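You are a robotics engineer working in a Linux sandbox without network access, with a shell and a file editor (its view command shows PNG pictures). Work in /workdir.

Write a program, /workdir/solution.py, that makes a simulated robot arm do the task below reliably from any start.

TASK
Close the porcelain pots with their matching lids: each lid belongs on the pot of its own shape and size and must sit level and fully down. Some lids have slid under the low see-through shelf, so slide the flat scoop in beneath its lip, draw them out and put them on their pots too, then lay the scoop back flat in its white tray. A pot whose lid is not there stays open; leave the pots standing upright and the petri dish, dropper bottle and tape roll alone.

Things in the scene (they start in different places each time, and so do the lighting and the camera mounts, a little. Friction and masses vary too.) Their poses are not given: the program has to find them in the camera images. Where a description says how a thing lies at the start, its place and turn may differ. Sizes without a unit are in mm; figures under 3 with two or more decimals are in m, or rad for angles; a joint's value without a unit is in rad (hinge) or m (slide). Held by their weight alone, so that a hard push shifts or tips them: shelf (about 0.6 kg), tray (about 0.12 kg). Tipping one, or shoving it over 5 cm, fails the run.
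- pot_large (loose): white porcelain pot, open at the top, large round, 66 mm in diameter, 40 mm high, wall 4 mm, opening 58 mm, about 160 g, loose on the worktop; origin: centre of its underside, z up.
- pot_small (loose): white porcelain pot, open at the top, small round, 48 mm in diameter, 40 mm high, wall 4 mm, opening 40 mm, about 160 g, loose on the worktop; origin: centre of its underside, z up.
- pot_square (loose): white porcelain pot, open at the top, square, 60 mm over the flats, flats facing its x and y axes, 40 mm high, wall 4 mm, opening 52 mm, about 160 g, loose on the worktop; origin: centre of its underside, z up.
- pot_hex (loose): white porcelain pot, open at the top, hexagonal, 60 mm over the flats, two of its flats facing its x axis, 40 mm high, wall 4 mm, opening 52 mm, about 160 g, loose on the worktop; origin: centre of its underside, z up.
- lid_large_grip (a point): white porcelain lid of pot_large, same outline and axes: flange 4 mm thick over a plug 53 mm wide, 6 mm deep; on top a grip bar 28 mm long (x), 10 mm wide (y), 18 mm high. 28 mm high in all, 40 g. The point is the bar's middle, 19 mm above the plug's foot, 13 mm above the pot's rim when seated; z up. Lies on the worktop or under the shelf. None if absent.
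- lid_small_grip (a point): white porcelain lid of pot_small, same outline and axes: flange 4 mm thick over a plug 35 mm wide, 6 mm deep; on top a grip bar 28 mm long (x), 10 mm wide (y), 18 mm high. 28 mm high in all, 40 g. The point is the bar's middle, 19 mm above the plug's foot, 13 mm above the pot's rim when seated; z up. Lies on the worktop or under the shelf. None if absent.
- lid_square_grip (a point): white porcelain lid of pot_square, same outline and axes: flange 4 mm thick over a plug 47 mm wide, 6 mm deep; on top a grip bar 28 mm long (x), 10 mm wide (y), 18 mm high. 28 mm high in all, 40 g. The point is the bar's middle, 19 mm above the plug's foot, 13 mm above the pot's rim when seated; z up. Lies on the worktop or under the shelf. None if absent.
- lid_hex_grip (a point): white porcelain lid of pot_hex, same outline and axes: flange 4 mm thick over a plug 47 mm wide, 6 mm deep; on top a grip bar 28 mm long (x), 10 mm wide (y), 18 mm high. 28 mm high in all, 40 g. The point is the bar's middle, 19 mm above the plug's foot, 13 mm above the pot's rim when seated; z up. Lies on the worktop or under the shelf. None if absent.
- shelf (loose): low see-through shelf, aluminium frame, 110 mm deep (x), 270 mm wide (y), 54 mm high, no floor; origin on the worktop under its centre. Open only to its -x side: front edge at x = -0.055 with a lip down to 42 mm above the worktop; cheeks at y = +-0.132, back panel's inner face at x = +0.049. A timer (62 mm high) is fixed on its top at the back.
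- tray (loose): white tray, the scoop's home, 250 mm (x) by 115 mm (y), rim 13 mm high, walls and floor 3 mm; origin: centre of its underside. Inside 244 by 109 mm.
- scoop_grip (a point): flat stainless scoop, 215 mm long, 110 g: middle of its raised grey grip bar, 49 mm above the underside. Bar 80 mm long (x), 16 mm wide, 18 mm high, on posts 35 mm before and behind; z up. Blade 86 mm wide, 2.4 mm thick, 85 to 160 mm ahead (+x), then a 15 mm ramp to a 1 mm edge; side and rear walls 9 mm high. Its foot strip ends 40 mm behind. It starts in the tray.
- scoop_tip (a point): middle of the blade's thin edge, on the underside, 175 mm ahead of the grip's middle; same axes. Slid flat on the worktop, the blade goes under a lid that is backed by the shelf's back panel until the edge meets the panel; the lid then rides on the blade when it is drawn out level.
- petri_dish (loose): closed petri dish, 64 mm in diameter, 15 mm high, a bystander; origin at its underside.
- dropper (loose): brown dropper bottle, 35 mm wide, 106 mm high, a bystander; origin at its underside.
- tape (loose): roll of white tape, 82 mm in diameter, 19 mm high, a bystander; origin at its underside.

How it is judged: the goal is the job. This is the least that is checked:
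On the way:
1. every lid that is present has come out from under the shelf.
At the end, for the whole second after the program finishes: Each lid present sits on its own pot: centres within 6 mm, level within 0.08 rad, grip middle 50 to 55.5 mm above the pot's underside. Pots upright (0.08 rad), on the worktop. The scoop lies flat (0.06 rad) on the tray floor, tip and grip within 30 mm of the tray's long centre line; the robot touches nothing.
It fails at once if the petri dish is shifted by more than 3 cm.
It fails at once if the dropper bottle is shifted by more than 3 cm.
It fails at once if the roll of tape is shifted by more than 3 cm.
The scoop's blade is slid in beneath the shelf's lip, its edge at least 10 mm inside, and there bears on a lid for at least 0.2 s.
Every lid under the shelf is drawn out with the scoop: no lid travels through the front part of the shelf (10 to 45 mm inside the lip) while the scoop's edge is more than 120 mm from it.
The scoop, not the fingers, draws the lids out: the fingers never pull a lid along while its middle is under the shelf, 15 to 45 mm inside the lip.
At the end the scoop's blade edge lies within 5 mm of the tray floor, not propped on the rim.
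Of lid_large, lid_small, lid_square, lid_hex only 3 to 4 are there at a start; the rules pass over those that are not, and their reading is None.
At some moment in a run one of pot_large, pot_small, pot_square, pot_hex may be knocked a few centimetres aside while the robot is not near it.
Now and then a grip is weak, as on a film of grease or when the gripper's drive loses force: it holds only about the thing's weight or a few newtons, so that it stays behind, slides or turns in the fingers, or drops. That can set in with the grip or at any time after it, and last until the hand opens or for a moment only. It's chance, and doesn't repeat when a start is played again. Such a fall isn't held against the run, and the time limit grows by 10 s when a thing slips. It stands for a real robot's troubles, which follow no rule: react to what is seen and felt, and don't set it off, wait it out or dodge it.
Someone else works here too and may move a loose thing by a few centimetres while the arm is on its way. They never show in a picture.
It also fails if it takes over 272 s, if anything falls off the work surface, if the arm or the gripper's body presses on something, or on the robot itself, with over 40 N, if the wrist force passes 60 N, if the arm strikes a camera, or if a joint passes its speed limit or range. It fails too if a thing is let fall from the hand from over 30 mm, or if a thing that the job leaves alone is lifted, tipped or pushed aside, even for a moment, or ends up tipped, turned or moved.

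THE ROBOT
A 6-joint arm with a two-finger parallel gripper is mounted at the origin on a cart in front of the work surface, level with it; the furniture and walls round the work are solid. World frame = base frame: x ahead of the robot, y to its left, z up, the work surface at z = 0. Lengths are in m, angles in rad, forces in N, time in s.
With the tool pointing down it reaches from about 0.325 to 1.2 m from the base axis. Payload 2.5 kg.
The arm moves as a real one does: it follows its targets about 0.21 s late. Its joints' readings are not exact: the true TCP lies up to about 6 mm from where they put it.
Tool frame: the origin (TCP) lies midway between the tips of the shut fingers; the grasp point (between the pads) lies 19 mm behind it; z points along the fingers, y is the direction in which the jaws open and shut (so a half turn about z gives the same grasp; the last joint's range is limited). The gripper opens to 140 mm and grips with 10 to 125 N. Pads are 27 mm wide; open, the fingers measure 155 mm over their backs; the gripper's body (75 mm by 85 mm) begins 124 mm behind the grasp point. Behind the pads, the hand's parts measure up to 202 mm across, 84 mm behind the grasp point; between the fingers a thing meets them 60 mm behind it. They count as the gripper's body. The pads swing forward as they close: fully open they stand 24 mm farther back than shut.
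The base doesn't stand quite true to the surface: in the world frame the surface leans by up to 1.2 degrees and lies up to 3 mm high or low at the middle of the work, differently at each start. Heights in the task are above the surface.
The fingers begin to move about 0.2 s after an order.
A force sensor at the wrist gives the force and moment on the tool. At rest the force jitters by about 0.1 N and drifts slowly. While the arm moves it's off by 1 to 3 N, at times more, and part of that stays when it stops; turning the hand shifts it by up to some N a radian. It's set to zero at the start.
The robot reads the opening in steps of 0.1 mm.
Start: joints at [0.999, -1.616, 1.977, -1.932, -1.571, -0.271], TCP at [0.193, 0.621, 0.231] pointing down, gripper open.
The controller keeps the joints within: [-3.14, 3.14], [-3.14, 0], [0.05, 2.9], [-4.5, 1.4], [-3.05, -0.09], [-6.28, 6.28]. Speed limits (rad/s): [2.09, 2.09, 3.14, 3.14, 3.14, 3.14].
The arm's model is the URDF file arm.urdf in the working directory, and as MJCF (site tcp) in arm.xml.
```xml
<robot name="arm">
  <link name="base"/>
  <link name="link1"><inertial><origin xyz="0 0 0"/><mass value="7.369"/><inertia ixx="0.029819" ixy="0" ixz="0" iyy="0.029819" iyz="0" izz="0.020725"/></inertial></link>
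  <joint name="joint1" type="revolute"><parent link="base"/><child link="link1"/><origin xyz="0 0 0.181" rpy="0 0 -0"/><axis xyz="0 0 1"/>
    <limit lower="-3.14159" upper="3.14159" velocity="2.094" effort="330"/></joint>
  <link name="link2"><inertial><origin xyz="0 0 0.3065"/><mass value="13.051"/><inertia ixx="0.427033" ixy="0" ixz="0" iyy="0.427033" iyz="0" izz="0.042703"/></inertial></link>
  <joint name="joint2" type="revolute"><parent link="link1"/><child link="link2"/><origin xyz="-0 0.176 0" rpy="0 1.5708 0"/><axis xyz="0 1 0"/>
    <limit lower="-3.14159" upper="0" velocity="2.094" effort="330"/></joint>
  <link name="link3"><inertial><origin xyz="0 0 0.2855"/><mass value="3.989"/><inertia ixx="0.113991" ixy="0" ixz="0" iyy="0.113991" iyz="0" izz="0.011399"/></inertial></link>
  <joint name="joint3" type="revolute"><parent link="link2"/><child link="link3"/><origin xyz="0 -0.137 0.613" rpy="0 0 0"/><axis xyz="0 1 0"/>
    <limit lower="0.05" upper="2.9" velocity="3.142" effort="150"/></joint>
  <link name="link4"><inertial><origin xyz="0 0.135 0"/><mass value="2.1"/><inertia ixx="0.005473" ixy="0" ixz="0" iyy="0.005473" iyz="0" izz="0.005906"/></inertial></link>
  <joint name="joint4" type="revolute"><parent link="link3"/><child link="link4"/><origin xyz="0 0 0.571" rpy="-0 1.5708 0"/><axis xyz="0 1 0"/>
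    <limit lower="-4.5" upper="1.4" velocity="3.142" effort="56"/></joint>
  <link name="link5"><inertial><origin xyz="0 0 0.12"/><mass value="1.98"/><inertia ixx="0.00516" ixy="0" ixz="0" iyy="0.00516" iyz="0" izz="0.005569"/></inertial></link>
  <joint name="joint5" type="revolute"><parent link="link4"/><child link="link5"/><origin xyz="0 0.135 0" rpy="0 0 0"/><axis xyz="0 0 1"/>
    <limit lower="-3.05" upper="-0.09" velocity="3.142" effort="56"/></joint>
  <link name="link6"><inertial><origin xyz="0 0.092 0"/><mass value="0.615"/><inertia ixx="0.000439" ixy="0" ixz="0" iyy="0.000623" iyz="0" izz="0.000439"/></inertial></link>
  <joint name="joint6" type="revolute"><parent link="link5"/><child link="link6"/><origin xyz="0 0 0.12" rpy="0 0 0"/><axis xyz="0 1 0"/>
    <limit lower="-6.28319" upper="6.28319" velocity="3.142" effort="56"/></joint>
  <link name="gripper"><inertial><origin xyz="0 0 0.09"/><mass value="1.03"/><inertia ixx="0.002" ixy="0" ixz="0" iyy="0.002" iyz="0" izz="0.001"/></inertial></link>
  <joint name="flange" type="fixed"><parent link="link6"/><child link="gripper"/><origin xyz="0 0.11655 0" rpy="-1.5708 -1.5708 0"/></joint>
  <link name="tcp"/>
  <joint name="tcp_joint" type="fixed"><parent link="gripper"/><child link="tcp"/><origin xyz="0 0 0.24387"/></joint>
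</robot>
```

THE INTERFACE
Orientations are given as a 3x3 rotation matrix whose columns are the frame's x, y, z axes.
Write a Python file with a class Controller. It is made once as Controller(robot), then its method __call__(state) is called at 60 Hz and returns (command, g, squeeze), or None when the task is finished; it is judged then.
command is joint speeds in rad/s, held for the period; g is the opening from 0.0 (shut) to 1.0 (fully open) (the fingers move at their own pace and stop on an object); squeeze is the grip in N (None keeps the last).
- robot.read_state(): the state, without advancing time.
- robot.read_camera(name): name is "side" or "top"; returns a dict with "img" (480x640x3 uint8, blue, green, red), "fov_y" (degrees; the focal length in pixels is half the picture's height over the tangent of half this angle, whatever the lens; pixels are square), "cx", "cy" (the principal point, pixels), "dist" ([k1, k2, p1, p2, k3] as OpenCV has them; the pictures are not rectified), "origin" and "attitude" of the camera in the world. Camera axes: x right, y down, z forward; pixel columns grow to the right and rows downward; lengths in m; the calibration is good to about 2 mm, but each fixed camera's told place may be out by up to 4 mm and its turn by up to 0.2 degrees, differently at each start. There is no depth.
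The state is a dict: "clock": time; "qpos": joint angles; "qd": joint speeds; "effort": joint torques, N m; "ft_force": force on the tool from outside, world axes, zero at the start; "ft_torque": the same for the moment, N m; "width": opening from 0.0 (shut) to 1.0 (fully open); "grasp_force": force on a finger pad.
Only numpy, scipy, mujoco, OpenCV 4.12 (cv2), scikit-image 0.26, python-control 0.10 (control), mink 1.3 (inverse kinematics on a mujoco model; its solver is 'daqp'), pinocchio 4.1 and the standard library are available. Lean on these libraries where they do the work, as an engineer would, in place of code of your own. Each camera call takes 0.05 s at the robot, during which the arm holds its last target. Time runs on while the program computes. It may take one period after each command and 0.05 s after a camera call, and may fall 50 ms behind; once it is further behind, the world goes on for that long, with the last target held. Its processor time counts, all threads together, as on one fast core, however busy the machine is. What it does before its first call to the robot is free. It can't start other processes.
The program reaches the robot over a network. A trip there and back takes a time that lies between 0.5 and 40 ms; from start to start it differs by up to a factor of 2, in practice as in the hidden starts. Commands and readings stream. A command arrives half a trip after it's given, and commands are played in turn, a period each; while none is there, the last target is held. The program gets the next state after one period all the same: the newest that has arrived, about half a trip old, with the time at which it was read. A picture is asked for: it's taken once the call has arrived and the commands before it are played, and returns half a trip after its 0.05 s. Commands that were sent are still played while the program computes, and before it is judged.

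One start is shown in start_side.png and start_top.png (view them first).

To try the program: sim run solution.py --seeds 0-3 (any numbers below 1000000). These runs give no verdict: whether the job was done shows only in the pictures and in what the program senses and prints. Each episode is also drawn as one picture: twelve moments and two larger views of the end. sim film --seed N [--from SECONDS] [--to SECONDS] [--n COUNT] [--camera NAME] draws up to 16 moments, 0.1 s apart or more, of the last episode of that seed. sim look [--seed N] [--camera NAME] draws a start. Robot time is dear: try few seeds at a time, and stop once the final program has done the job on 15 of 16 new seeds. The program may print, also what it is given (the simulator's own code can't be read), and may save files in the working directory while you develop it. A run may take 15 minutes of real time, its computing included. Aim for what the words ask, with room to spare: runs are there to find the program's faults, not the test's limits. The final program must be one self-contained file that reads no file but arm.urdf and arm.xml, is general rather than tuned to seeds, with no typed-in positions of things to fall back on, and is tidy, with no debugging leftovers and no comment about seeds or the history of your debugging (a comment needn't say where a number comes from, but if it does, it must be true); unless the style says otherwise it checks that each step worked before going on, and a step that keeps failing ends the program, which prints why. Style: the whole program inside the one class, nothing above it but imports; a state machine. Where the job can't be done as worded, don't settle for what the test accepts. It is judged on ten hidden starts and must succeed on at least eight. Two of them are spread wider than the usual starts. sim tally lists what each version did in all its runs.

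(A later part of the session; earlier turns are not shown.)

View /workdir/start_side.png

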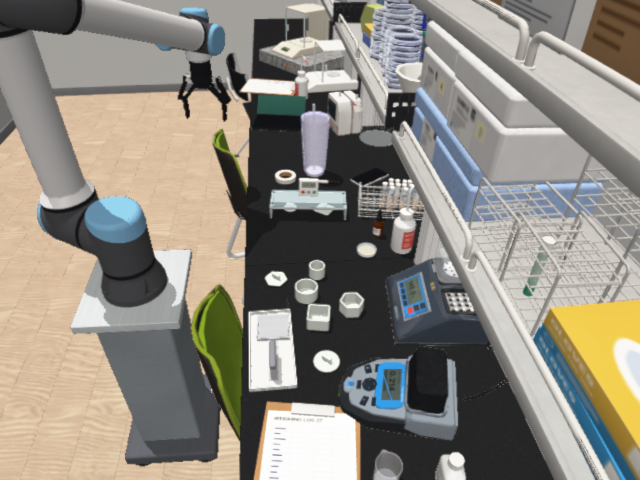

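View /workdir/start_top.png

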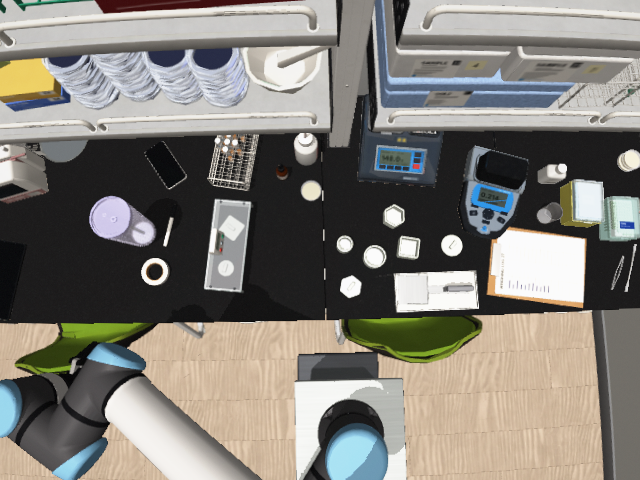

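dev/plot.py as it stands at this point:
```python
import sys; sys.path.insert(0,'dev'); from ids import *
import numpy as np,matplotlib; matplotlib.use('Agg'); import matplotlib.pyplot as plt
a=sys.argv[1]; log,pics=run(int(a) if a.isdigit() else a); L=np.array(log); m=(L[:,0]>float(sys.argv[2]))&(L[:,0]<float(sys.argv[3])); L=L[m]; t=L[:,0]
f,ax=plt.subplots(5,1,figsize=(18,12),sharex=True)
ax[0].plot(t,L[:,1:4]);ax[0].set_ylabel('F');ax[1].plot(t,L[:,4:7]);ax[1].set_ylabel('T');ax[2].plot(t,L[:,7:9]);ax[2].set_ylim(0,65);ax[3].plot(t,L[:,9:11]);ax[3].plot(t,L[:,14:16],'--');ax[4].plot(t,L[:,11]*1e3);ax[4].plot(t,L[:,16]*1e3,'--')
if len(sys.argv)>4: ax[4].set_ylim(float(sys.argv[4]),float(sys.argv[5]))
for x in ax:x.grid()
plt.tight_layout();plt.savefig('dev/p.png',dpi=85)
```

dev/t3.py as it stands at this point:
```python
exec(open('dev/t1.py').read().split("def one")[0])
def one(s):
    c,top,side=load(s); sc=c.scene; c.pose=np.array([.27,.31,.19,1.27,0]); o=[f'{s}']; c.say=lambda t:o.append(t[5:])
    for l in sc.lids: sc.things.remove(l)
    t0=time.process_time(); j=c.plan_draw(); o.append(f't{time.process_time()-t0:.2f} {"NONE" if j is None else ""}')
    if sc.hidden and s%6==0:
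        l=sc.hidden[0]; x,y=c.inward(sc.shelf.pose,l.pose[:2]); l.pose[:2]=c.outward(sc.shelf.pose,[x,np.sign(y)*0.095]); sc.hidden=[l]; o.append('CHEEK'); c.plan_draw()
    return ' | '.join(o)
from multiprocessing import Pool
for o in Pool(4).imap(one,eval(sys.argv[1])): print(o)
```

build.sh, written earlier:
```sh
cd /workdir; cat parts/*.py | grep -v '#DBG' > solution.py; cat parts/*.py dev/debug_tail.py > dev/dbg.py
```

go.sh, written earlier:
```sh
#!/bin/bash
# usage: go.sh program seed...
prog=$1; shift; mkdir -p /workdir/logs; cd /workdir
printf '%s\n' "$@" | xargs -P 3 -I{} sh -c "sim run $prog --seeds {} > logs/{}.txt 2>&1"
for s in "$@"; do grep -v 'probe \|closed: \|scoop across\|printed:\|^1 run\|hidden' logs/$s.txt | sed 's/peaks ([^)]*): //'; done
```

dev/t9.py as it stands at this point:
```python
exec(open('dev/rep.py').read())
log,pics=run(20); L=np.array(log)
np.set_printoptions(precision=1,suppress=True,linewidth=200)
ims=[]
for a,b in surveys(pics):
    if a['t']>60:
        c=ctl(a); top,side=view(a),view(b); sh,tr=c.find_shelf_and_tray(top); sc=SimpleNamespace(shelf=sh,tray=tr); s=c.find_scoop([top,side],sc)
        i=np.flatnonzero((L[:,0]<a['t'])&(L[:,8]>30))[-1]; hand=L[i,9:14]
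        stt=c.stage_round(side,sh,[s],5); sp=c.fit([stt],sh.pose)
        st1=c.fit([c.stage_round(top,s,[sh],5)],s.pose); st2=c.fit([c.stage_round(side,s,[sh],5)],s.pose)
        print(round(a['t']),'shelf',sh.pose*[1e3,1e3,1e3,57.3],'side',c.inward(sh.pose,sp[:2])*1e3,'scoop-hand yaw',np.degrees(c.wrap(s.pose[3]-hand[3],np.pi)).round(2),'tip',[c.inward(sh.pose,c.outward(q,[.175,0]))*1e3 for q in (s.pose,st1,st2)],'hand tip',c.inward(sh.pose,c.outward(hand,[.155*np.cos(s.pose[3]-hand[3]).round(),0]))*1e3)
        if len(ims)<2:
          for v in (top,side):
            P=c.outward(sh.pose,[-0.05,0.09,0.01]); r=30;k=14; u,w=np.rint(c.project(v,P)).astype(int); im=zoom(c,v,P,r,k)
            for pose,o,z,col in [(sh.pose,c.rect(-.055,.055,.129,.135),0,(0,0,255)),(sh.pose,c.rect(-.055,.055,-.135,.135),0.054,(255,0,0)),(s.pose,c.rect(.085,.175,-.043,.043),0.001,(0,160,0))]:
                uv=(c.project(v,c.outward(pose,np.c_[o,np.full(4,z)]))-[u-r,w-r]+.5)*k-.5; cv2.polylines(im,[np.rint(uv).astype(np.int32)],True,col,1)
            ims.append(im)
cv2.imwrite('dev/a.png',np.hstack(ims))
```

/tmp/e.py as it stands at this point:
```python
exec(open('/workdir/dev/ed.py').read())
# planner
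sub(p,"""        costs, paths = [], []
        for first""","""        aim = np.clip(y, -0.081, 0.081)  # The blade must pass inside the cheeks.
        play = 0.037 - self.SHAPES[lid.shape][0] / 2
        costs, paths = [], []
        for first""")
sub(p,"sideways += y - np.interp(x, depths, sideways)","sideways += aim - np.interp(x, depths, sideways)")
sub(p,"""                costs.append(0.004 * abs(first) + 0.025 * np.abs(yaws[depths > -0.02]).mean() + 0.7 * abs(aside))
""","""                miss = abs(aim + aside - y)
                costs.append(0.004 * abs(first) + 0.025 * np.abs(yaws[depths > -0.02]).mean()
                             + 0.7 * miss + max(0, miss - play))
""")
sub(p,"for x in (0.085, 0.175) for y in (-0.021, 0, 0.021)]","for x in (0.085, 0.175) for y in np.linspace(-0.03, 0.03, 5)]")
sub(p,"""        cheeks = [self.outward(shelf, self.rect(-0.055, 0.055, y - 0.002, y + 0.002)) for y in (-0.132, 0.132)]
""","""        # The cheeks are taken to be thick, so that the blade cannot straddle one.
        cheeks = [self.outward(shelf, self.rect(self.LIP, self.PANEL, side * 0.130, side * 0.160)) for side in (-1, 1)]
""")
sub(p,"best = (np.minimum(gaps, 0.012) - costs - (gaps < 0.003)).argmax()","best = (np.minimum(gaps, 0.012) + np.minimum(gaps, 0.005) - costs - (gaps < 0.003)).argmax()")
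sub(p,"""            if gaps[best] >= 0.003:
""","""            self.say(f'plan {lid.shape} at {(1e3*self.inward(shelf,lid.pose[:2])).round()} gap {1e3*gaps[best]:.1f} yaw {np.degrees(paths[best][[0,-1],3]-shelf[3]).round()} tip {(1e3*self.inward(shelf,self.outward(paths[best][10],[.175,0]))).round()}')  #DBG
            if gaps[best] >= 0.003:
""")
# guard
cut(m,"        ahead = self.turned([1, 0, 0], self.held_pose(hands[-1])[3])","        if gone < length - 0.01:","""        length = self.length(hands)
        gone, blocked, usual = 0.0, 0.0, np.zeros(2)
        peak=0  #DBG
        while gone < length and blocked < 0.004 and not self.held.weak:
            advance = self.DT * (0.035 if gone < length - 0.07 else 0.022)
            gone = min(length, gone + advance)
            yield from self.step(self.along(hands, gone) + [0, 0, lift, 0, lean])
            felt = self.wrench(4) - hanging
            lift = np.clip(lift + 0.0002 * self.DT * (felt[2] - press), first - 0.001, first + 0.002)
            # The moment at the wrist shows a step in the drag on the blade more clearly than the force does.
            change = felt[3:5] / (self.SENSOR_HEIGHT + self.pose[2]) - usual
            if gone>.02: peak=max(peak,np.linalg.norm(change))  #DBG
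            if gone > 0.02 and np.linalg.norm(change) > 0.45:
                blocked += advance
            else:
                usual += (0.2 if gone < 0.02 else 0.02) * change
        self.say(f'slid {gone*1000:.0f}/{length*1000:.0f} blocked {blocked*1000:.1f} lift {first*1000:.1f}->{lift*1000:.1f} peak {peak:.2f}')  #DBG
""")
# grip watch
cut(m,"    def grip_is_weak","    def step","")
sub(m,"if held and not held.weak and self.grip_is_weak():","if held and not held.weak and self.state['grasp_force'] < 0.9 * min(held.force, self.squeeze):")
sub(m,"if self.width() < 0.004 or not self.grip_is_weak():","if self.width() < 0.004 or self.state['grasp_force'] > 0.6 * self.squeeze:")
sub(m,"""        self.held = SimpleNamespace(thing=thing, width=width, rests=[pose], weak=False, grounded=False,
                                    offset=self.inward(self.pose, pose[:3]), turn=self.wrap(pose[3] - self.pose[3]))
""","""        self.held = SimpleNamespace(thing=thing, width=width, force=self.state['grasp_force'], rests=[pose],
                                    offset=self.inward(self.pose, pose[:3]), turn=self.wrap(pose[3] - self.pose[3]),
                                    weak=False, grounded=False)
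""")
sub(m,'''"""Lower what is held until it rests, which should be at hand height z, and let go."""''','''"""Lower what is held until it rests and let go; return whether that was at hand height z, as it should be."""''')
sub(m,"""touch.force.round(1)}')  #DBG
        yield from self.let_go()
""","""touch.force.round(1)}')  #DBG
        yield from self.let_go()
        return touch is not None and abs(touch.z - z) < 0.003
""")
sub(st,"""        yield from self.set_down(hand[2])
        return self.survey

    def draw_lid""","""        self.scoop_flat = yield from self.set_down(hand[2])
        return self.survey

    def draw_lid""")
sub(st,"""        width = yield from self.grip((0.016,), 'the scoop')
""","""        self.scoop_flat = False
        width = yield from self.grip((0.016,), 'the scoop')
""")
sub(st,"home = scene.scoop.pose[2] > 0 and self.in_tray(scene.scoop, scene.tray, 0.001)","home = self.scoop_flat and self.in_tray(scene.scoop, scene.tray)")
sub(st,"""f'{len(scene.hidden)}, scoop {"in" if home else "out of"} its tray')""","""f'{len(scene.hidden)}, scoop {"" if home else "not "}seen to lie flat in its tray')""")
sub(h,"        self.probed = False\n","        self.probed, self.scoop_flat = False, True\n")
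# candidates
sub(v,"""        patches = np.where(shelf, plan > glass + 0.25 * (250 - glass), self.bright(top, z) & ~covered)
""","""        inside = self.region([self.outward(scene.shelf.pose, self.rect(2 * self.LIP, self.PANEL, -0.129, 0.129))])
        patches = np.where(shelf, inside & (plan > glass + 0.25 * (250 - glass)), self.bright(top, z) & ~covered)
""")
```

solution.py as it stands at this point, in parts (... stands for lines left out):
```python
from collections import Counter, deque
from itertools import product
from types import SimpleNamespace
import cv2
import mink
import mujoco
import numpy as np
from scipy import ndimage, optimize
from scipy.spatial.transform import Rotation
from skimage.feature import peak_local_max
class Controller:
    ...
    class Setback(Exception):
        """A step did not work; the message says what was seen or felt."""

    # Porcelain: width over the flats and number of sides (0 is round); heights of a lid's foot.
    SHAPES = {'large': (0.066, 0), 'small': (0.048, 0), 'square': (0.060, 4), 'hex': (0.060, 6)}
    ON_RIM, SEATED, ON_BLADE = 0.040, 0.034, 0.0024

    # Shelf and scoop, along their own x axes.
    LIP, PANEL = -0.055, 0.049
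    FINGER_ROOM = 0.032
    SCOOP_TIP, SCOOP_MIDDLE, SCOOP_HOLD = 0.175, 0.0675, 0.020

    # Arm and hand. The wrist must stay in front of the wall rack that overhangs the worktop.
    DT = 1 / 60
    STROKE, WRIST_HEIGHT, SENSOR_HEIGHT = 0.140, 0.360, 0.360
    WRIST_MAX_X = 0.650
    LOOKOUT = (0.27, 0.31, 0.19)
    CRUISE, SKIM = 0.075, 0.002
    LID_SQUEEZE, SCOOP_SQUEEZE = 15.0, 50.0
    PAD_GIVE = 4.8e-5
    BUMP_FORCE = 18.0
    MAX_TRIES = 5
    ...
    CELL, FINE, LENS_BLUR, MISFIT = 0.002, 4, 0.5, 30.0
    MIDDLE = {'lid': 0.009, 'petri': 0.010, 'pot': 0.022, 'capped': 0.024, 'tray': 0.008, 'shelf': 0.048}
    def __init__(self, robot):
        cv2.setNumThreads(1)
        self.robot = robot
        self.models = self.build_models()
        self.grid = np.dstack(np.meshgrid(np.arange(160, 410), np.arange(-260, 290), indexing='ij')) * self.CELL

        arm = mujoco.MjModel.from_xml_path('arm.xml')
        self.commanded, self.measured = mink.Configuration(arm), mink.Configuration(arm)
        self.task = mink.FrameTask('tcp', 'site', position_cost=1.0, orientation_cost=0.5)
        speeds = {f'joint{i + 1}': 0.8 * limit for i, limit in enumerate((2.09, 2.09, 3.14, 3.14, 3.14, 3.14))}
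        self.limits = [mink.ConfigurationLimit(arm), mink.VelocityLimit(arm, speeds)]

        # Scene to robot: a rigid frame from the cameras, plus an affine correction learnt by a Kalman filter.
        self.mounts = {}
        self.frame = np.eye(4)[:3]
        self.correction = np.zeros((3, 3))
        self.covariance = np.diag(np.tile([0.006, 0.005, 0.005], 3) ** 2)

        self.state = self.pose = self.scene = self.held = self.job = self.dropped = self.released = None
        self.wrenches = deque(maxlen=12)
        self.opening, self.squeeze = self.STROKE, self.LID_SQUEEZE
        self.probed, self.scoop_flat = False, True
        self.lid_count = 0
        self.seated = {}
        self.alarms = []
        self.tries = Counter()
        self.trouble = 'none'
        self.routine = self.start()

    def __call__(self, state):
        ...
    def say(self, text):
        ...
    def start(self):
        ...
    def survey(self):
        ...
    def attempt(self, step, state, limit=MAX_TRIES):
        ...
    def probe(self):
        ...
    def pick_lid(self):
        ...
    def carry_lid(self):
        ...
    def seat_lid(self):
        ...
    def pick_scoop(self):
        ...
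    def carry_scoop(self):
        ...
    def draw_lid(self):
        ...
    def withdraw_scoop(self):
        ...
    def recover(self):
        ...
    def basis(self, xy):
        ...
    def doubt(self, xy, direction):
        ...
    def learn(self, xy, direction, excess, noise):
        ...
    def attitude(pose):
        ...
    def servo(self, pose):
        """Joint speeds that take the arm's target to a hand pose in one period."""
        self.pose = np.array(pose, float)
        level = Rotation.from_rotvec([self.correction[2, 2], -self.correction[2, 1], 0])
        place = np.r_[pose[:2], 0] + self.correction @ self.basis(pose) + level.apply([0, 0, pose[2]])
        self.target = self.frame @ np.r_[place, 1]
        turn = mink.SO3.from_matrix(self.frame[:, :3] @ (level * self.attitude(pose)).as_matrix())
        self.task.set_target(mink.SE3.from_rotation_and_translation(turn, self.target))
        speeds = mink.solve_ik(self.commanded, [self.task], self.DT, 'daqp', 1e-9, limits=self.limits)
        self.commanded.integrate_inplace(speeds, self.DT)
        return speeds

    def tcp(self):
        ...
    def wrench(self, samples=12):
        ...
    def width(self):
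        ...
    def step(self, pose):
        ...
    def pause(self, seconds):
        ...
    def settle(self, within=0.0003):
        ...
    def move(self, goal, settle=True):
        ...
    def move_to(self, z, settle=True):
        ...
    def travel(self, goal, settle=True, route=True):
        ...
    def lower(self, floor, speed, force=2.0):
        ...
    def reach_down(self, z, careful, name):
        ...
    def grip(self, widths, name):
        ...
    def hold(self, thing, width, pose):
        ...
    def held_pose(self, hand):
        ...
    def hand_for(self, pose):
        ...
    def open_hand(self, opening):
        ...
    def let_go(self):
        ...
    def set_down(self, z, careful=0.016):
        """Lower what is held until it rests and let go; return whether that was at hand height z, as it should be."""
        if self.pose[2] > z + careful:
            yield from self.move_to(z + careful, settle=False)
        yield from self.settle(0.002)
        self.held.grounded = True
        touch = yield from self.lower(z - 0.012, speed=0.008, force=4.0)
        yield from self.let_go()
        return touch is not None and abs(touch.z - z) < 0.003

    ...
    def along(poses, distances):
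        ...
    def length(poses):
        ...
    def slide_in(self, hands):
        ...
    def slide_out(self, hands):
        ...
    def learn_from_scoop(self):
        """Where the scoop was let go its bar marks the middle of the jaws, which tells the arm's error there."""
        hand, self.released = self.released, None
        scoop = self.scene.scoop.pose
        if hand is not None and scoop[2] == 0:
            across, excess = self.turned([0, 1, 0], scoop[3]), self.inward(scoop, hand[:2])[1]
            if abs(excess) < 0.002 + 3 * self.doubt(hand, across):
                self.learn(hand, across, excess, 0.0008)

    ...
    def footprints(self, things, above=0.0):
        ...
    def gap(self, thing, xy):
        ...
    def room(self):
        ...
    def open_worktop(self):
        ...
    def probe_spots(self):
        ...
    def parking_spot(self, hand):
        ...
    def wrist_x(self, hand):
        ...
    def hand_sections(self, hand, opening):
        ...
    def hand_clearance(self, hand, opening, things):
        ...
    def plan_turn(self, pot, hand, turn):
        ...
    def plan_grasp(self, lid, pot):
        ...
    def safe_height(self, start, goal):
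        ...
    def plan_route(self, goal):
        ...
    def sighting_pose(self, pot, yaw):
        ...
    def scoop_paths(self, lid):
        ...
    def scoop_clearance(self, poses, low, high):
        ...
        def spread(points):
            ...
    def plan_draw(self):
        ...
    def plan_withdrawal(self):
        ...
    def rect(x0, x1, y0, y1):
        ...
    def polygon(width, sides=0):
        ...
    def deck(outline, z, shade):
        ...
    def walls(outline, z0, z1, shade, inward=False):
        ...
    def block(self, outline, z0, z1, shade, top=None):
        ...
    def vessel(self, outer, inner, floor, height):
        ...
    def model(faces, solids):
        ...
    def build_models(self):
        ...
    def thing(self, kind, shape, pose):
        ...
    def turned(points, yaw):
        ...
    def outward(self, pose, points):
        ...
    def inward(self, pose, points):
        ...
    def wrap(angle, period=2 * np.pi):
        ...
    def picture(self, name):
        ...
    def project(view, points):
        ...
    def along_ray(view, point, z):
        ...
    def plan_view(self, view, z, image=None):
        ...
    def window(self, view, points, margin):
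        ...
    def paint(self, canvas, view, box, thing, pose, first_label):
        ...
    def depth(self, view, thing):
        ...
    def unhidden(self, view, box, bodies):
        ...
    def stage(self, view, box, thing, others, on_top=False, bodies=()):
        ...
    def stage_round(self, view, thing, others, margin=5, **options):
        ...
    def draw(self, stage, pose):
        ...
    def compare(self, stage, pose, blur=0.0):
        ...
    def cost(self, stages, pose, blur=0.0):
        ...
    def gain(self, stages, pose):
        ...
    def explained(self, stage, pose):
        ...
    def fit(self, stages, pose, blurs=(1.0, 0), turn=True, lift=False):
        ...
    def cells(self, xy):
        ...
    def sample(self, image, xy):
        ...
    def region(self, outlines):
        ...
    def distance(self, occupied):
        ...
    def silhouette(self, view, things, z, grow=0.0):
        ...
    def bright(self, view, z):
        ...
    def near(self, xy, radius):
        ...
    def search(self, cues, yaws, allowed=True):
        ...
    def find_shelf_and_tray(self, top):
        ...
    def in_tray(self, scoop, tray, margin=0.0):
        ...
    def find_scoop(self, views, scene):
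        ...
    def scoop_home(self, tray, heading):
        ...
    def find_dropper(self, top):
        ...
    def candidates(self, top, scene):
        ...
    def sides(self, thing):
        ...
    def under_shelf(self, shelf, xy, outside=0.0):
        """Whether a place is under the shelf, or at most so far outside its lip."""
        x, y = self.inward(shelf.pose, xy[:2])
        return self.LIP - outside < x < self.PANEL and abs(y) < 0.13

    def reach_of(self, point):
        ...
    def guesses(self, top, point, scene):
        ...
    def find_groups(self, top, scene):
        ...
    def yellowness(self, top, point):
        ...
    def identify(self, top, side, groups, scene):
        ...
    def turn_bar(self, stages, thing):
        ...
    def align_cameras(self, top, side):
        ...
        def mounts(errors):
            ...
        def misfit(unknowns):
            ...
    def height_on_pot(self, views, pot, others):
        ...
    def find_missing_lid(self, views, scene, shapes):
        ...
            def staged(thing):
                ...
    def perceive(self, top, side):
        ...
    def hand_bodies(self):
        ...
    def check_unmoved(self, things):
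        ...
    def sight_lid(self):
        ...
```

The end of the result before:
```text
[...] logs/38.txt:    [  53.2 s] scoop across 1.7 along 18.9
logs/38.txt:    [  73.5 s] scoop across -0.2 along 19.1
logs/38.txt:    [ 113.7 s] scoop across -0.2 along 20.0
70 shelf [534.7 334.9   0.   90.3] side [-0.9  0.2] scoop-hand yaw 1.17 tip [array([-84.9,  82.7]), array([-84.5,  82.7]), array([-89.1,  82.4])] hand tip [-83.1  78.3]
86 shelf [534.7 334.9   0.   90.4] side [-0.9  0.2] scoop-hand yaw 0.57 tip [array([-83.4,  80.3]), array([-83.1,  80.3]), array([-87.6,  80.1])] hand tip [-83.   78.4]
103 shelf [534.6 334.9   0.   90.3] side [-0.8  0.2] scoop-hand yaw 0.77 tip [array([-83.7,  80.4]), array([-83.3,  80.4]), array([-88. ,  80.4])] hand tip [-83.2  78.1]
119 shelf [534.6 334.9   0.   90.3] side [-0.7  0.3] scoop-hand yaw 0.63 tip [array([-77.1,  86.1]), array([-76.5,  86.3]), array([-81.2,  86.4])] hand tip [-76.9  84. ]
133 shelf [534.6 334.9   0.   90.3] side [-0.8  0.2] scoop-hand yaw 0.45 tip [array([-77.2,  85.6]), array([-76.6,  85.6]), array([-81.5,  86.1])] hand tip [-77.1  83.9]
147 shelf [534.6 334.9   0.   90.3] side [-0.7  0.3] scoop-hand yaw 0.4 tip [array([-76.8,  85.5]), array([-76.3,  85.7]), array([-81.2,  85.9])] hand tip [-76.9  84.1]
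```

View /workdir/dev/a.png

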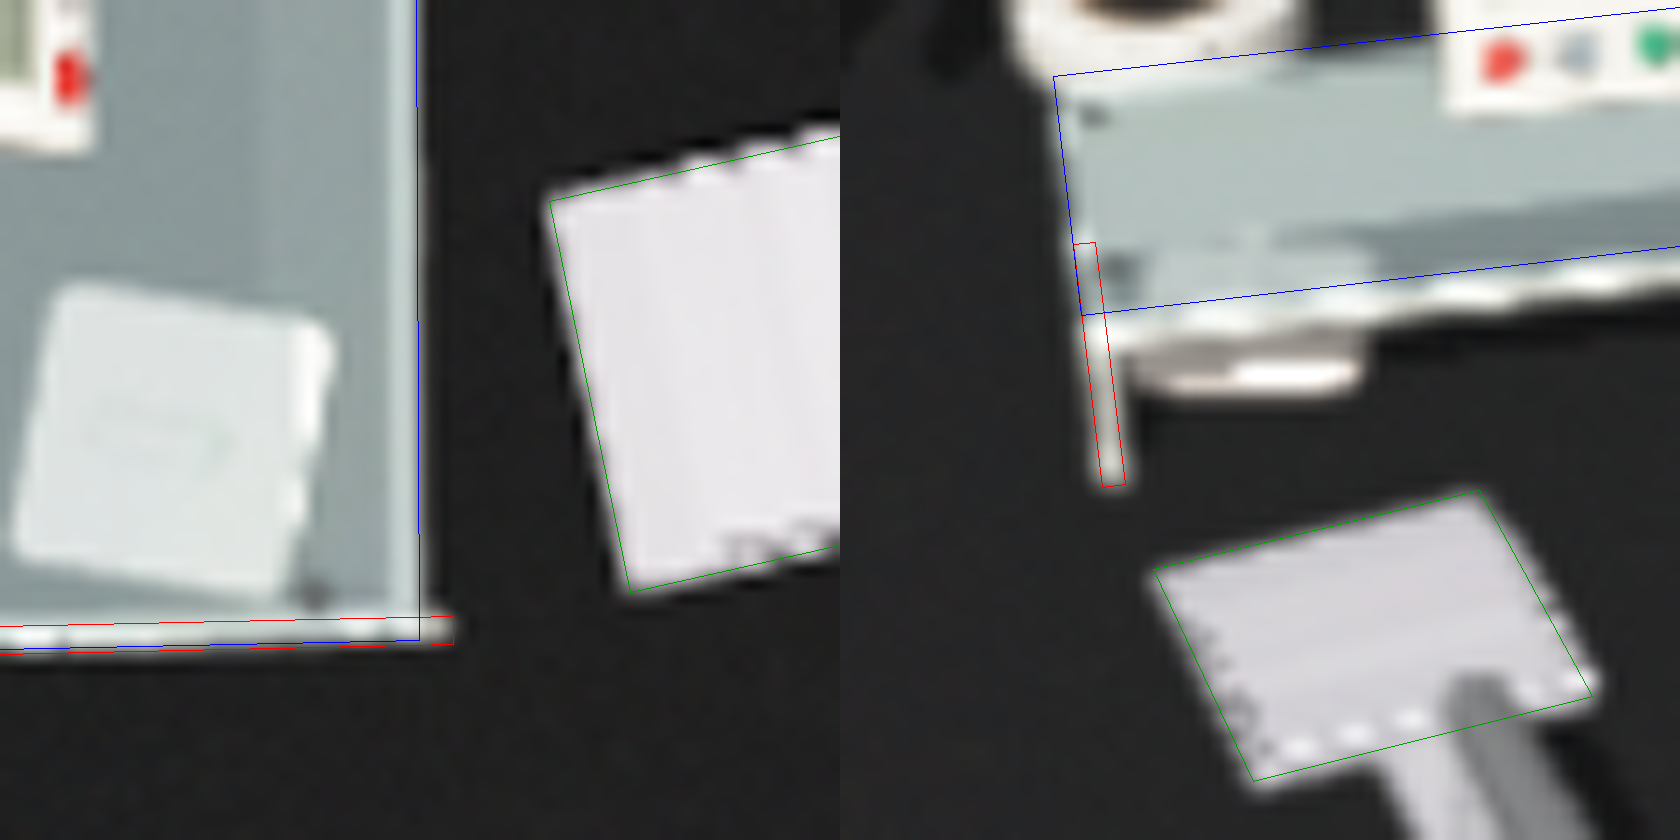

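```bash
cd /workdir && cat > dev/t9.py <<'E'
exec(open('dev/rep.py').read())
for seed in (12,25,31,38,4,5,6,2):
  log,pics=run(seed); L=np.array(log); o=[]
  for a,b in surveys(pics):
    i=np.flatnonzero((L[:,0]<a['t'])&(L[:,8]>30))
    if len(i) and a['t']-L[i[-1],0]<5:
        c=ctl(a); top,side=view(a),view(b); sh,tr=c.find_shelf_and_tray(top); sc=SimpleNamespace(shelf=sh,tray=tr); s=c.find_scoop([top,side],sc)
        hand=L[i[-1],9:14]; o.append((round(a['t']),float(np.degrees(c.wrap(s.pose[3]-hand[3],np.pi)).round(2))))
  print(seed,o)
E
python dev/t9.py; python dev/plot.py 20 108 118 20 48
```

View /workdir/dev/p.png

```text
12 [(71, 0.67), (90, 0.53), (126, 0.75), (155, 1.07)]
25 [(86, 1.02), (105, 0.68), (136, 1.11)]
31 [(68, 1.15), (89, 0.88), (121, -0.6)]
38 [(53, 0.68), (73, 0.47), (114, 0.53), (145, 0.3)]
4 [(54, 0.71), (74, 0.54), (103, 0.42), (124, 0.65), (154, 0.33)]
5 [(73, 0.96), (88, 0.53), (107, 0.54), (136, 0.99)]
6 [(82, 1.19), (101, 0.71), (138, 0.86), (170, -0.26)]
2 [(53, 0.62), (73, 0.55), (110, 0.58), (143, 0.61)]
```

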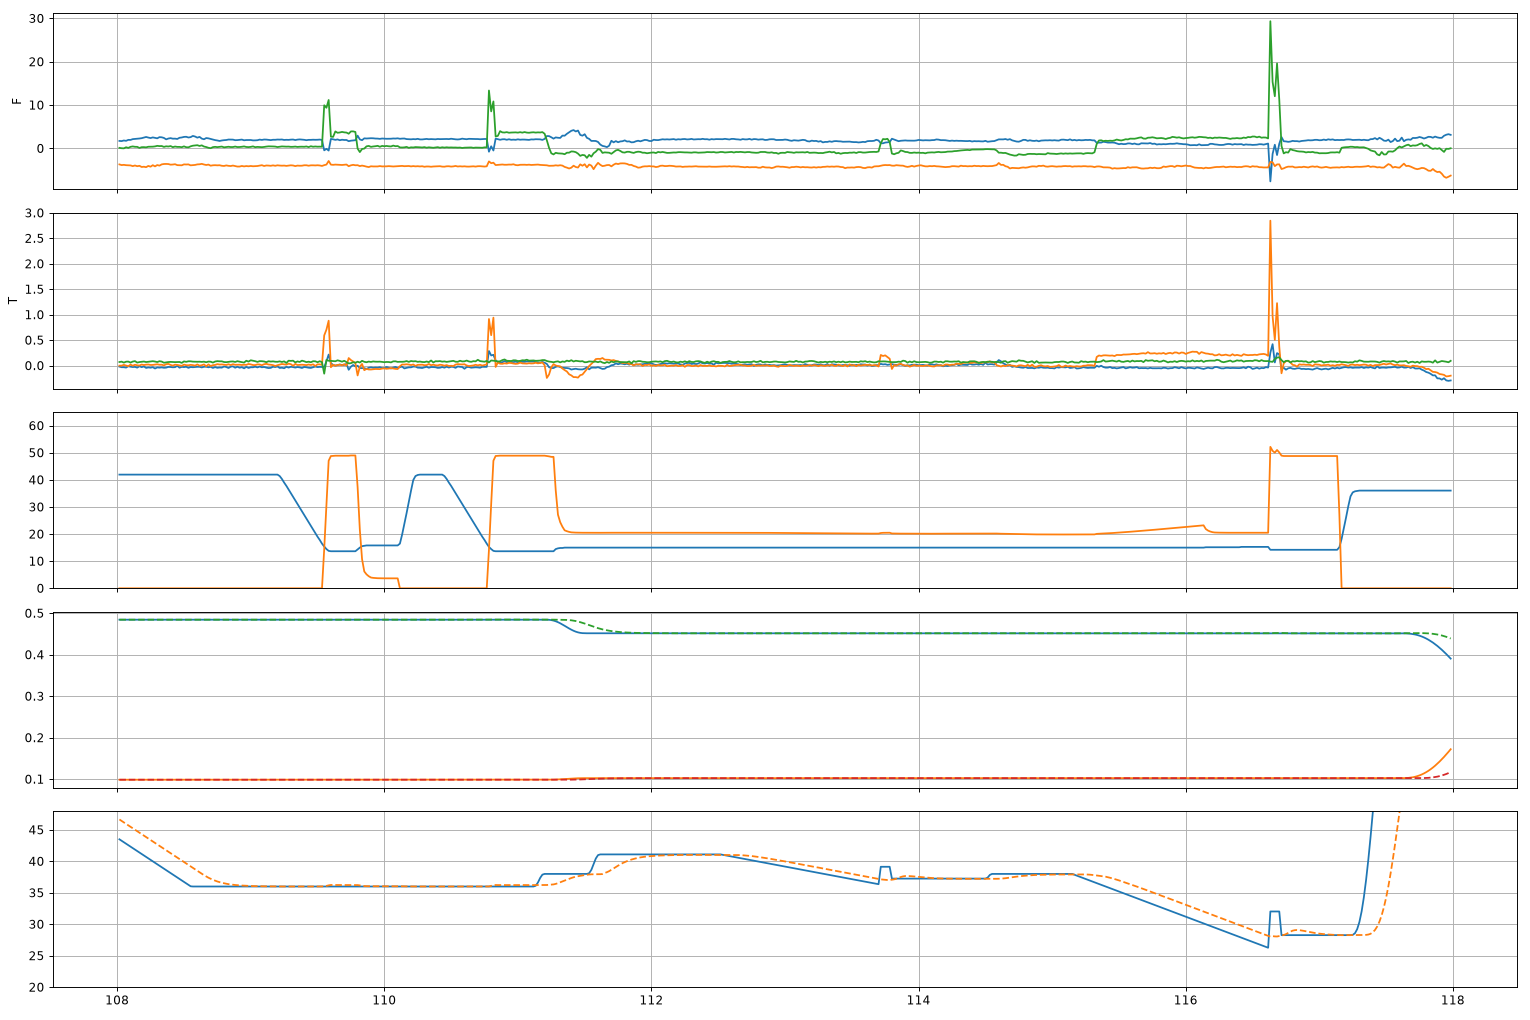

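```bash
cd /workdir && cat > /tmp/e.py <<'E'
exec(open('/workdir/dev/ed.py').read())
sub(m,"-self.correction[2, 1], 0])","-self.correction[2, 1], self.twist])")
sub(h,"""        # Scene to robot: a rigid frame from the cameras, plus an affine correction learnt by a Kalman filter.
""","""        # Scene to robot: a rigid frame from the cameras, an affine correction learnt by a Kalman filter,
        # and a correction to the hand's yaw.
""")
sub(h,"""        self.covariance = np.diag(np.tile([0.006, 0.005, 0.005], 3) ** 2)
""","""        self.covariance = np.diag(np.tile([0.006, 0.005, 0.005], 3) ** 2)
        self.twist = 0.0
""")
sub(h,"        self.lid_count = 0\n","        self.lid_count = 0\n        self.cheek_room = 0.006\n")
sub(m,"""            if abs(excess) < 0.002 + 3 * self.doubt(hand, across):
                self.learn(hand, across, excess, 0.0008)
""","""            twist = self.wrap(hand[3] - scoop[3], np.pi)
            self.say(f'twist {np.degrees(twist):.2f}')  #DBG
            if abs(excess) < 0.002 + 3 * self.doubt(hand, across) and abs(twist) < 0.04:
                self.learn(hand, across, excess, 0.0008)
                self.twist += 0.6 * twist
                self.pose[3] -= 0.6 * twist
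""")
sub(m,"touch = yield from self.lower(z - 0.012, speed=0.008, force=4.0)","touch = yield from self.lower(z - 0.004, speed=0.008, force=4.0)")
sub(m,"""        if gone < length - 0.01:
""","""        if blocked >= 0.004 and gone < length - 0.06:
            self.cheek_room += 0.003  # So far from the panel, it is a cheek that is in the way.
        if gone < length - 0.01:
""")
sub(p,"        aim = np.clip(y, -0.081, 0.081)  # The blade must pass inside the cheeks.\n","        aim = np.sign(y) * min(abs(y), self.CHEEK - 0.043 - self.cheek_room)\n")
sub(p,"""        cheeks = [self.outward(shelf, self.rect(self.LIP, self.PANEL, side * 0.130, side * 0.160)) for side in (-1, 1)]
""","""        cheek = self.rect(self.LIP, self.PANEL, self.CHEEK + 0.004 - self.cheek_room, self.CHEEK + 0.03)
        cheeks = [self.outward(shelf, cheek * [1, side]) for side in (-1, 1)]
""")
sub(h,"    # Shelf and scoop, along their own x axes.\n    LIP, PANEL = -0.055, 0.049\n","    # Shelf and scoop, in their own frames.\n    LIP, PANEL, CHEEK = -0.055, 0.049, 0.129\n")
sub(v,"self.rect(2 * self.LIP, self.PANEL, -0.129, 0.129))])","floor)])")
sub(v,"        inside = self.region(","        floor = self.rect(2 * self.LIP, self.PANEL, -self.CHEEK, self.CHEEK)\n        inside = self.region(")
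sub(v,"and abs(y) < 0.13\n","and abs(y) < self.CHEEK\n")
E
python /tmp/e.py && sh dev/build.sh && OMP_NUM_THREADS=1 python dev/t3.py "range(0,72,6)" | grep -o "CHEEK.*"; dev/go.sh dev/dbg.py 20 40 47
```

```text
CHEEK | small at [ 6. 95.] gap 3.3 yaw [0. 0.] tip [ 7. 80.]
CHEEK | hex at [ 5. 95.] gap 6.0 yaw [0. 0.] tip [ 7. 77.]
CHEEK | hex at [ 1. 95.] gap 6.0 yaw [0. 0.] tip [ 7. 77.]
CHEEK | large at [ 3. 95.] gap 3.3 yaw [0. 0.] tip [ 7. 80.]
CHEEK | square at [ 3. 95.] gap 6.0 yaw [0. 0.] tip [ 7. 77.]
CHEEK | large at [ 3. 95.] gap 3.0 yaw [0. 0.] tip [ 7. 80.]
CHEEK | small at [-1. 95.] gap 3.1 yaw [0. 0.] tip [ 7. 80.]
CHEEK | small at [ 6. 95.] gap 3.2 yaw [0. 0.] tip [ 7. 80.]
CHEEK | small at [11. 95.] gap 6.0 yaw [0. 0.] tip [ 7. 77.]
CHEEK | square at [ 1. 95.] gap 3.2 yaw [0. 0.] tip [ 7. 80.]
CHEEK | square at [ 1. 95.] gap 3.2 yaw [0. 0.] tip [ 7. 80.]
CHEEK | large at [ 10. -95.] gap 3.2 yaw [0. 0.] tip [  7. -80.]
seed 20: ran (186.02 s, 14.05 s of it while the program computed)
  {'wrist_N': 13.84, 'joint_speed': 0.79}; upsets: ['lid_square was moved 26 mm at 3.6 s']
    [  32.1 s] sight hex 0.95 off [ -1.2   1.1 -13. ] yaw 0.82 lean 0.00 [323, 71, 140, 292] doubt 6.1
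    [  36.2 s] the hex lid rests +0.0 mm from fully down
    [  38.6 s]    on pot hex dz -0.7 dxy [0.1 0.4]
    [  47.7 s] sight large 0.96 off [  1.3  -3.4 -14.2] yaw -0.52 lean -0.09 [345, 52, 264] doubt 5.9
    [  51.8 s] the large lid rests +0.2 mm from fully down
    [  54.2 s]    on pot large dz -0.6 dxy [0.8 0.4]
    [  54.2 s] plan small at [  1. -65.] gap 19.3 yaw [0. 0.] tip [  7. -65.]
    [  54.2 s] plan square at [ 4. 91.] gap 3.4 yaw [0. 0.] tip [ 7. 80.]
    [  68.0 s] set down 0.1 [-2.5  0.4 14.3]
    [  69.8 s] twist -1.15
    [  69.8 s] plan small at [  1. -65.] gap 19.3 yaw [0. 0.] tip [  7. -65.]
    [  69.8 s] plan square at [ 4. 91.] gap 3.4 yaw [0. 0.] tip [ 7. 80.]
    [  83.4 s] slid 126/126 blocked 0.0 lift 2.7->2.9 peak 0.20
    [  87.3 s] set down 0.2 [-2.   0.7 12.6]
    [  89.0 s] missing [(160, 'small', [0.435, 0.236, 0.002, 3.066]), (336, 'square', [0.441, 0.229, 0.002, 1.57])]
    [  89.0 s] twist -0.15
    [  97.7 s] sight square 0.96 off [  0.3   0.2 -13. ] yaw -2.32 lean 0.00 [317, 42] doubt 0.9
    [ 102.0 s] the square lid rests -0.4 mm from fully down
    [ 104.0 s]    on pot square dz -1.4 dxy [0.7 1.4]
    [ 104.0 s] plan small at [  1. -65.] gap 19.3 yaw [0. 0.] tip [  7. -65.]
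    [ 115.9 s] set down 0.3 [-1.6 -0.  11.7]
    [ 117.9 s] twist -0.00
    [ 117.9 s] plan small at [  1. -65.] gap 19.3 yaw [0. 0.] tip [  7. -65.]
    [ 131.6 s] slid 126/126 blocked 0.0 lift 2.7->2.8 peak 0.24
    [ 135.3 s] set down 0.2 [-2.4  0.6 11.2]
    [ 137.3 s]    on pot square dz -1.4 dxy [0.5 1.2]
    [ 137.3 s] missing [(198, 'small', [0.598, 0.233, 0.002, 2.677])]
    [ 137.3 s] twist -0.18
    [ 146.7 s] sight small 0.94 off [  0.3   0.7 -13. ] yaw -0.46 lean 0.00 [40] doubt 1.2
    [ 150.9 s] the small lid rests -0.4 mm from fully down
    [ 153.1 s]    on pot square dz -1.5 dxy [0.6 1.6]
    [ 153.1 s]    on pot small dz -1.1 dxy [0.1 0.5]
    [ 166.0 s] set down 0.4 [-1.   2.6 11.4]
    [ 180.8 s] set down 0.3 [-1.   2.1 12.8]
    [ 183.6 s] finished: every lid is on its pot and the scoop is in its tray
seed 20 drawn, picture: /workdir/pics/film_95_20.png
seed 40: ran (122.77 s, 9.98 s of it while the program computed)
  {'wrist_N': 13.06, 'joint_speed': 0.76}; upsets: ['pot_square knocked at 18.8 s']
    [  32.0 s] sight large 0.94 off [ -0.9   1.6 -13. ] yaw 0.35 lean 0.00 [113, 266, 52, 227] doubt 6.1
    [  36.3 s] the large lid rests +0.1 mm from fully down
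    [  38.8 s]    on pot large dz 0.2 dxy [-0.1 -0.2]
    [  47.7 s] sight square 0.93 off [ -0.1  -2.3 -13. ] yaw -0.30 lean 0.00 [174, 392, 43] doubt 3.8
    [  51.8 s] the square lid rests +0.4 mm from fully down
    [  54.2 s]    on pot square dz -0.1 dxy [1.1 3.1]
    [  54.2 s] plan hex at [-57.  33.] gap 36.4 yaw [0. 0.] tip [-5. 33.]
    [  57.9 s] ncc scoop 0.82 max 0.82 at [0 0] vis 0.59
    [  67.6 s] set down 0.0 [-3.5 -0.2 16.4]
    [  69.4 s] twist -0.63
    [  69.4 s] plan hex at [-57.  33.] gap 36.5 yaw [0. 0.] tip [-5. 33.]
    [  83.9 s] slid 161/161 blocked 0.0 lift 2.6->2.9 peak 0.21
    [  88.2 s] set down 0.2 [-2.8  0.2 13.4]
    [  89.9 s] missing [(406, 'hex', [0.487, 0.278, 0.002, 1.425]), (231, 'small', [0.488, 0.286, 0.002, 1.516])]
    [  89.9 s] twist -0.18
    [  99.1 s] sight hex 0.96 off [ -2.7   1.1 -13. ] yaw -1.55 lean 0.00 [34, 234] doubt 1.2
    [ 103.4 s] the hex lid rests -0.1 mm from fully down
    [ 105.7 s]    on pot hex dz -0.6 dxy [-0.   0.2]
    [ 117.8 s] set down 0.5 [-1.   3.4 13.1]
    [ 120.5 s] finished: every lid is on its pot and the scoop is in its tray
seed 40 drawn, picture: /workdir/pics/film_94_40.png
seed 47: ran (145.36 s, 11.02 s of it while the program computed)
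  {'wrist_N': 14.99, 'joint_speed': 0.77}; upsets: ['pot_large knocked at 53.9 s']
    [  31.5 s] sight small 0.97 off [ -2.5   5.  -14.2] yaw 0.79 lean -0.09 [84, 91, 21, 117] doubt 6.0
    [  35.5 s] the small lid rests +0.4 mm from fully down
    [  37.9 s]    on pot small dz -0.6 dxy [0.2 0.3]
    [  37.9 s] plan hex at [12. 67.] gap 15.9 yaw [0. 0.] tip [ 7. 67.]
    [  37.9 s] plan large at [  6. -66.] gap 8.7 yaw [-35.  -8.] tip [ -4. -61.]
    [  41.6 s] ncc scoop 0.66 max 0.66 at [-1  0] vis 0.59
    [  51.0 s] set down 0.1 [-3.1  1.  15.5]
    [  53.0 s] twist -0.78
    [  53.0 s] plan hex at [13. 67.] gap 16.1 yaw [0. 0.] tip [ 7. 67.]
    [  53.0 s] plan large at [  7. -66.] gap 8.6 yaw [-40.  -4.] tip [ -2. -61.]
    [  66.8 s] slid 126/126 blocked 0.0 lift 2.7->2.7 peak 0.27
    [  70.6 s] set down 0.2 [-2.1  1.5 12.5]
    [  72.6 s] missing [(336, 'hex', [0.477, 0.147, 0.002, 0.39]), (323, 'large', [0.477, 0.146, 0.002, 0.332]), (198, 'square', [0.475, 0.145, 0.002, 0.355])]
    [  72.6 s] twist -0.23
    [  80.7 s] sight hex 0.96 off [  1.1   1.3 -13. ] yaw 0.44 lean 0.00 [51, 144, 87] doubt 1.6
    [  84.8 s] the hex lid rests -0.1 mm from fully down
    [  86.8 s]    on pot hex dz 0.1 dxy [ 0.1 -0.2]
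    [  86.8 s] plan large at [  6. -66.] gap 8.0 yaw [-40.   0.] tip [ -0. -63.]
    [ 104.5 s] slid 239/239 blocked 0.0 lift 3.2->3.0 peak 0.28
    [ 109.9 s] set down 0.3 [-2.8  0.6 13.5]
    [ 111.8 s] missing [(303, 'large', [0.508, 0.117, 0.002, 0.697]), (156, 'square', [0.508, 0.118, 0.002, 0.744])]
    [ 111.8 s] twist -0.08
    [ 121.0 s] sight large 0.95 off [  0.5  -0.1 -15.3] yaw 0.70 lean -0.17 [209, 31] doubt 1.1
    [ 125.4 s] the large lid rests -0.2 mm from fully down
    [ 128.0 s]    on pot large dz -0.4 dxy [0.1 0.1]
    [ 140.3 s] set down 0.5 [-0.9  2.3  9.6]
    [ 143.0 s] finished: every lid is on its pot and the scoop is in its tray
seed 47 drawn, picture: /workdir/pics/film_93_47.png
```

View /workdir/pics/film_95_20.png

```bash
cd /workdir && tail -12 logs/20.txt; python - <<'E'
exec(open('dev/rep.py').read())
log,pics=run(20); ims=[]
for a,b in surveys(pics):
    if a['t']>160:
        c=ctl(a); top,side=view(a),view(b); sh,tr=c.find_shelf_and_tray(top); sc=SimpleNamespace(shelf=sh,tray=tr); s=c.find_scoop([top,side],sc)
        print(s.score,c.inward(tr.pose,s.pose[:2]),np.degrees(c.wrap(s.pose[3]-tr.pose[3],np.pi)))
        for v in (top,side):
            P=tr.pose[:3]; r=50;k=5; u,w=np.rint(c.project(v,P)).astype(int); im=zoom(c,v,P,r,k)
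            for t,col in((tr,(0,0,255)),(s,(0,160,0))):
              for o,hh in t.model.solids:
                uv=(c.project(v,c.outward(t.pose,np.c_[o,np.full(len(o),hh)]))-[u-r,w-r]+.5)*k-.5
                cv2.polylines(im,[np.rint(uv).astype(np.int32)],True,col,1)
            ims.append(im)
cv2.imwrite('dev/a.png',np.hstack(ims))
E
```

View /workdir/dev/a.png

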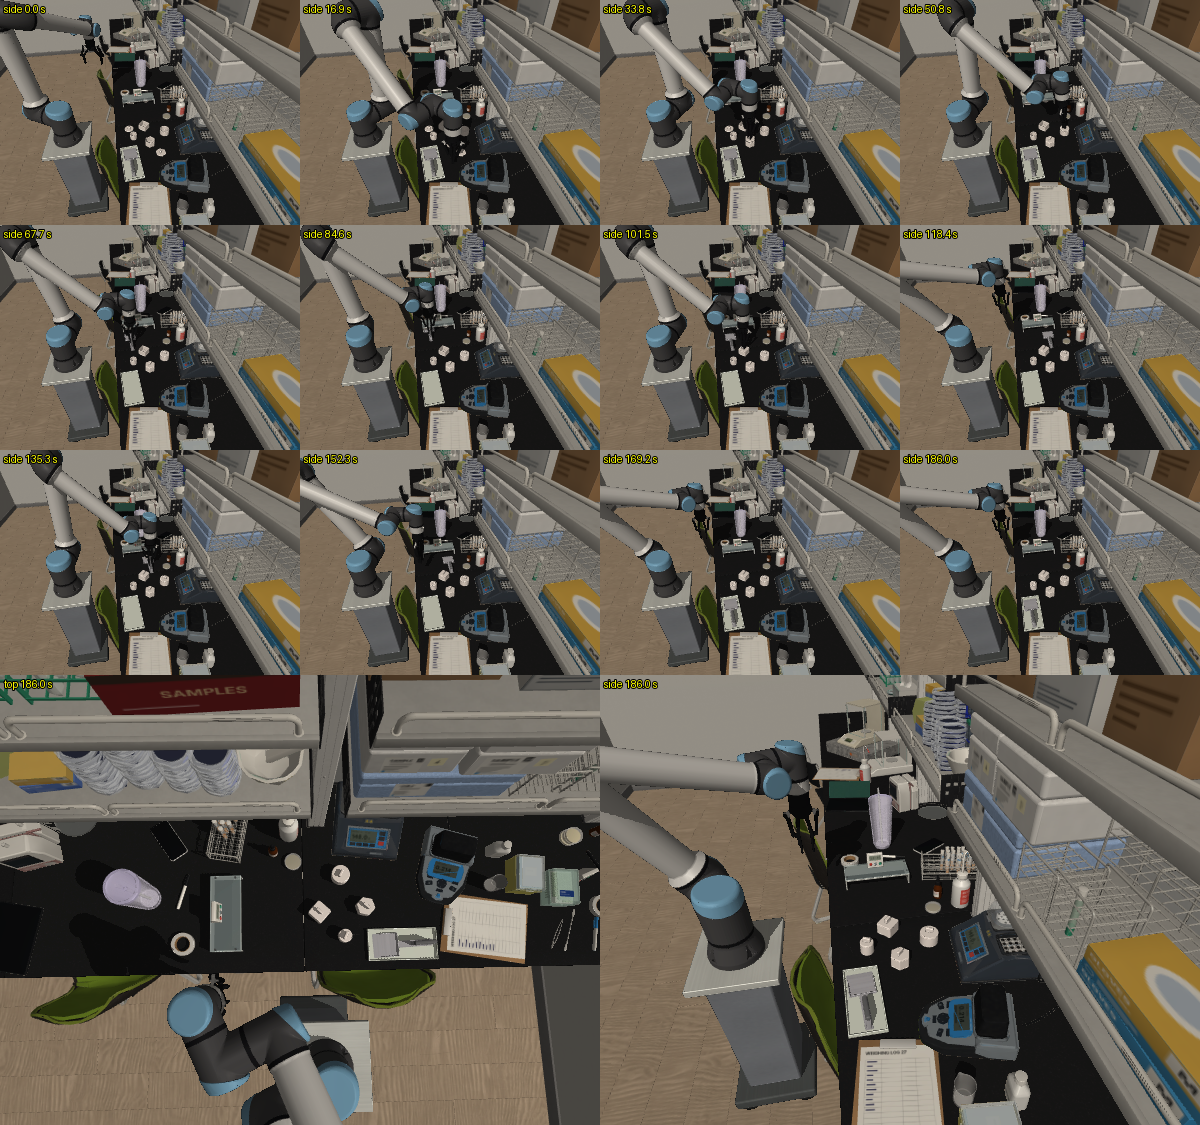

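```text
    [ 146.7 s] sight small 0.94 off [  0.3   0.7 -13. ] yaw -0.46 lean 0.00 [40] doubt 1.2
    [ 150.9 s] the small lid rests -0.4 mm from fully down
    [ 153.1 s]    on pot square dz -1.5 dxy [0.6 1.6]
    [ 153.1 s]    on pot small dz -1.1 dxy [0.1 0.5]
    [ 153.1 s] closed: ['hex', 'large', 'small', 'square'], loose: [], under the shelf: 0, scoop not seen to lie flat in its tray
    [ 166.0 s] set down 0.4 [-1.   2.6 11.4]
    [ 168.8 s] closed: ['hex', 'large', 'small', 'square'], loose: [], under the shelf: 0, scoop not seen to lie flat in its tray
    [ 180.8 s] set down 0.3 [-1.   2.1 12.8]
    [ 183.6 s] closed: ['hex', 'large', 'small', 'square'], loose: [], under the shelf: 0, scoop seen to lie flat in its tray
    [ 183.6 s] finished: every lid is on its pot and the scoop is in its tray
seed 20 drawn, picture: /workdir/pics/film_95_20.png
1 run
(0.9, [1519, 1504]) [0.06519416 0.00779478] -2.840153154854206
(0.9, [1503, 1504]) [0.06729682 0.00898067] 0.26778196065355314
```

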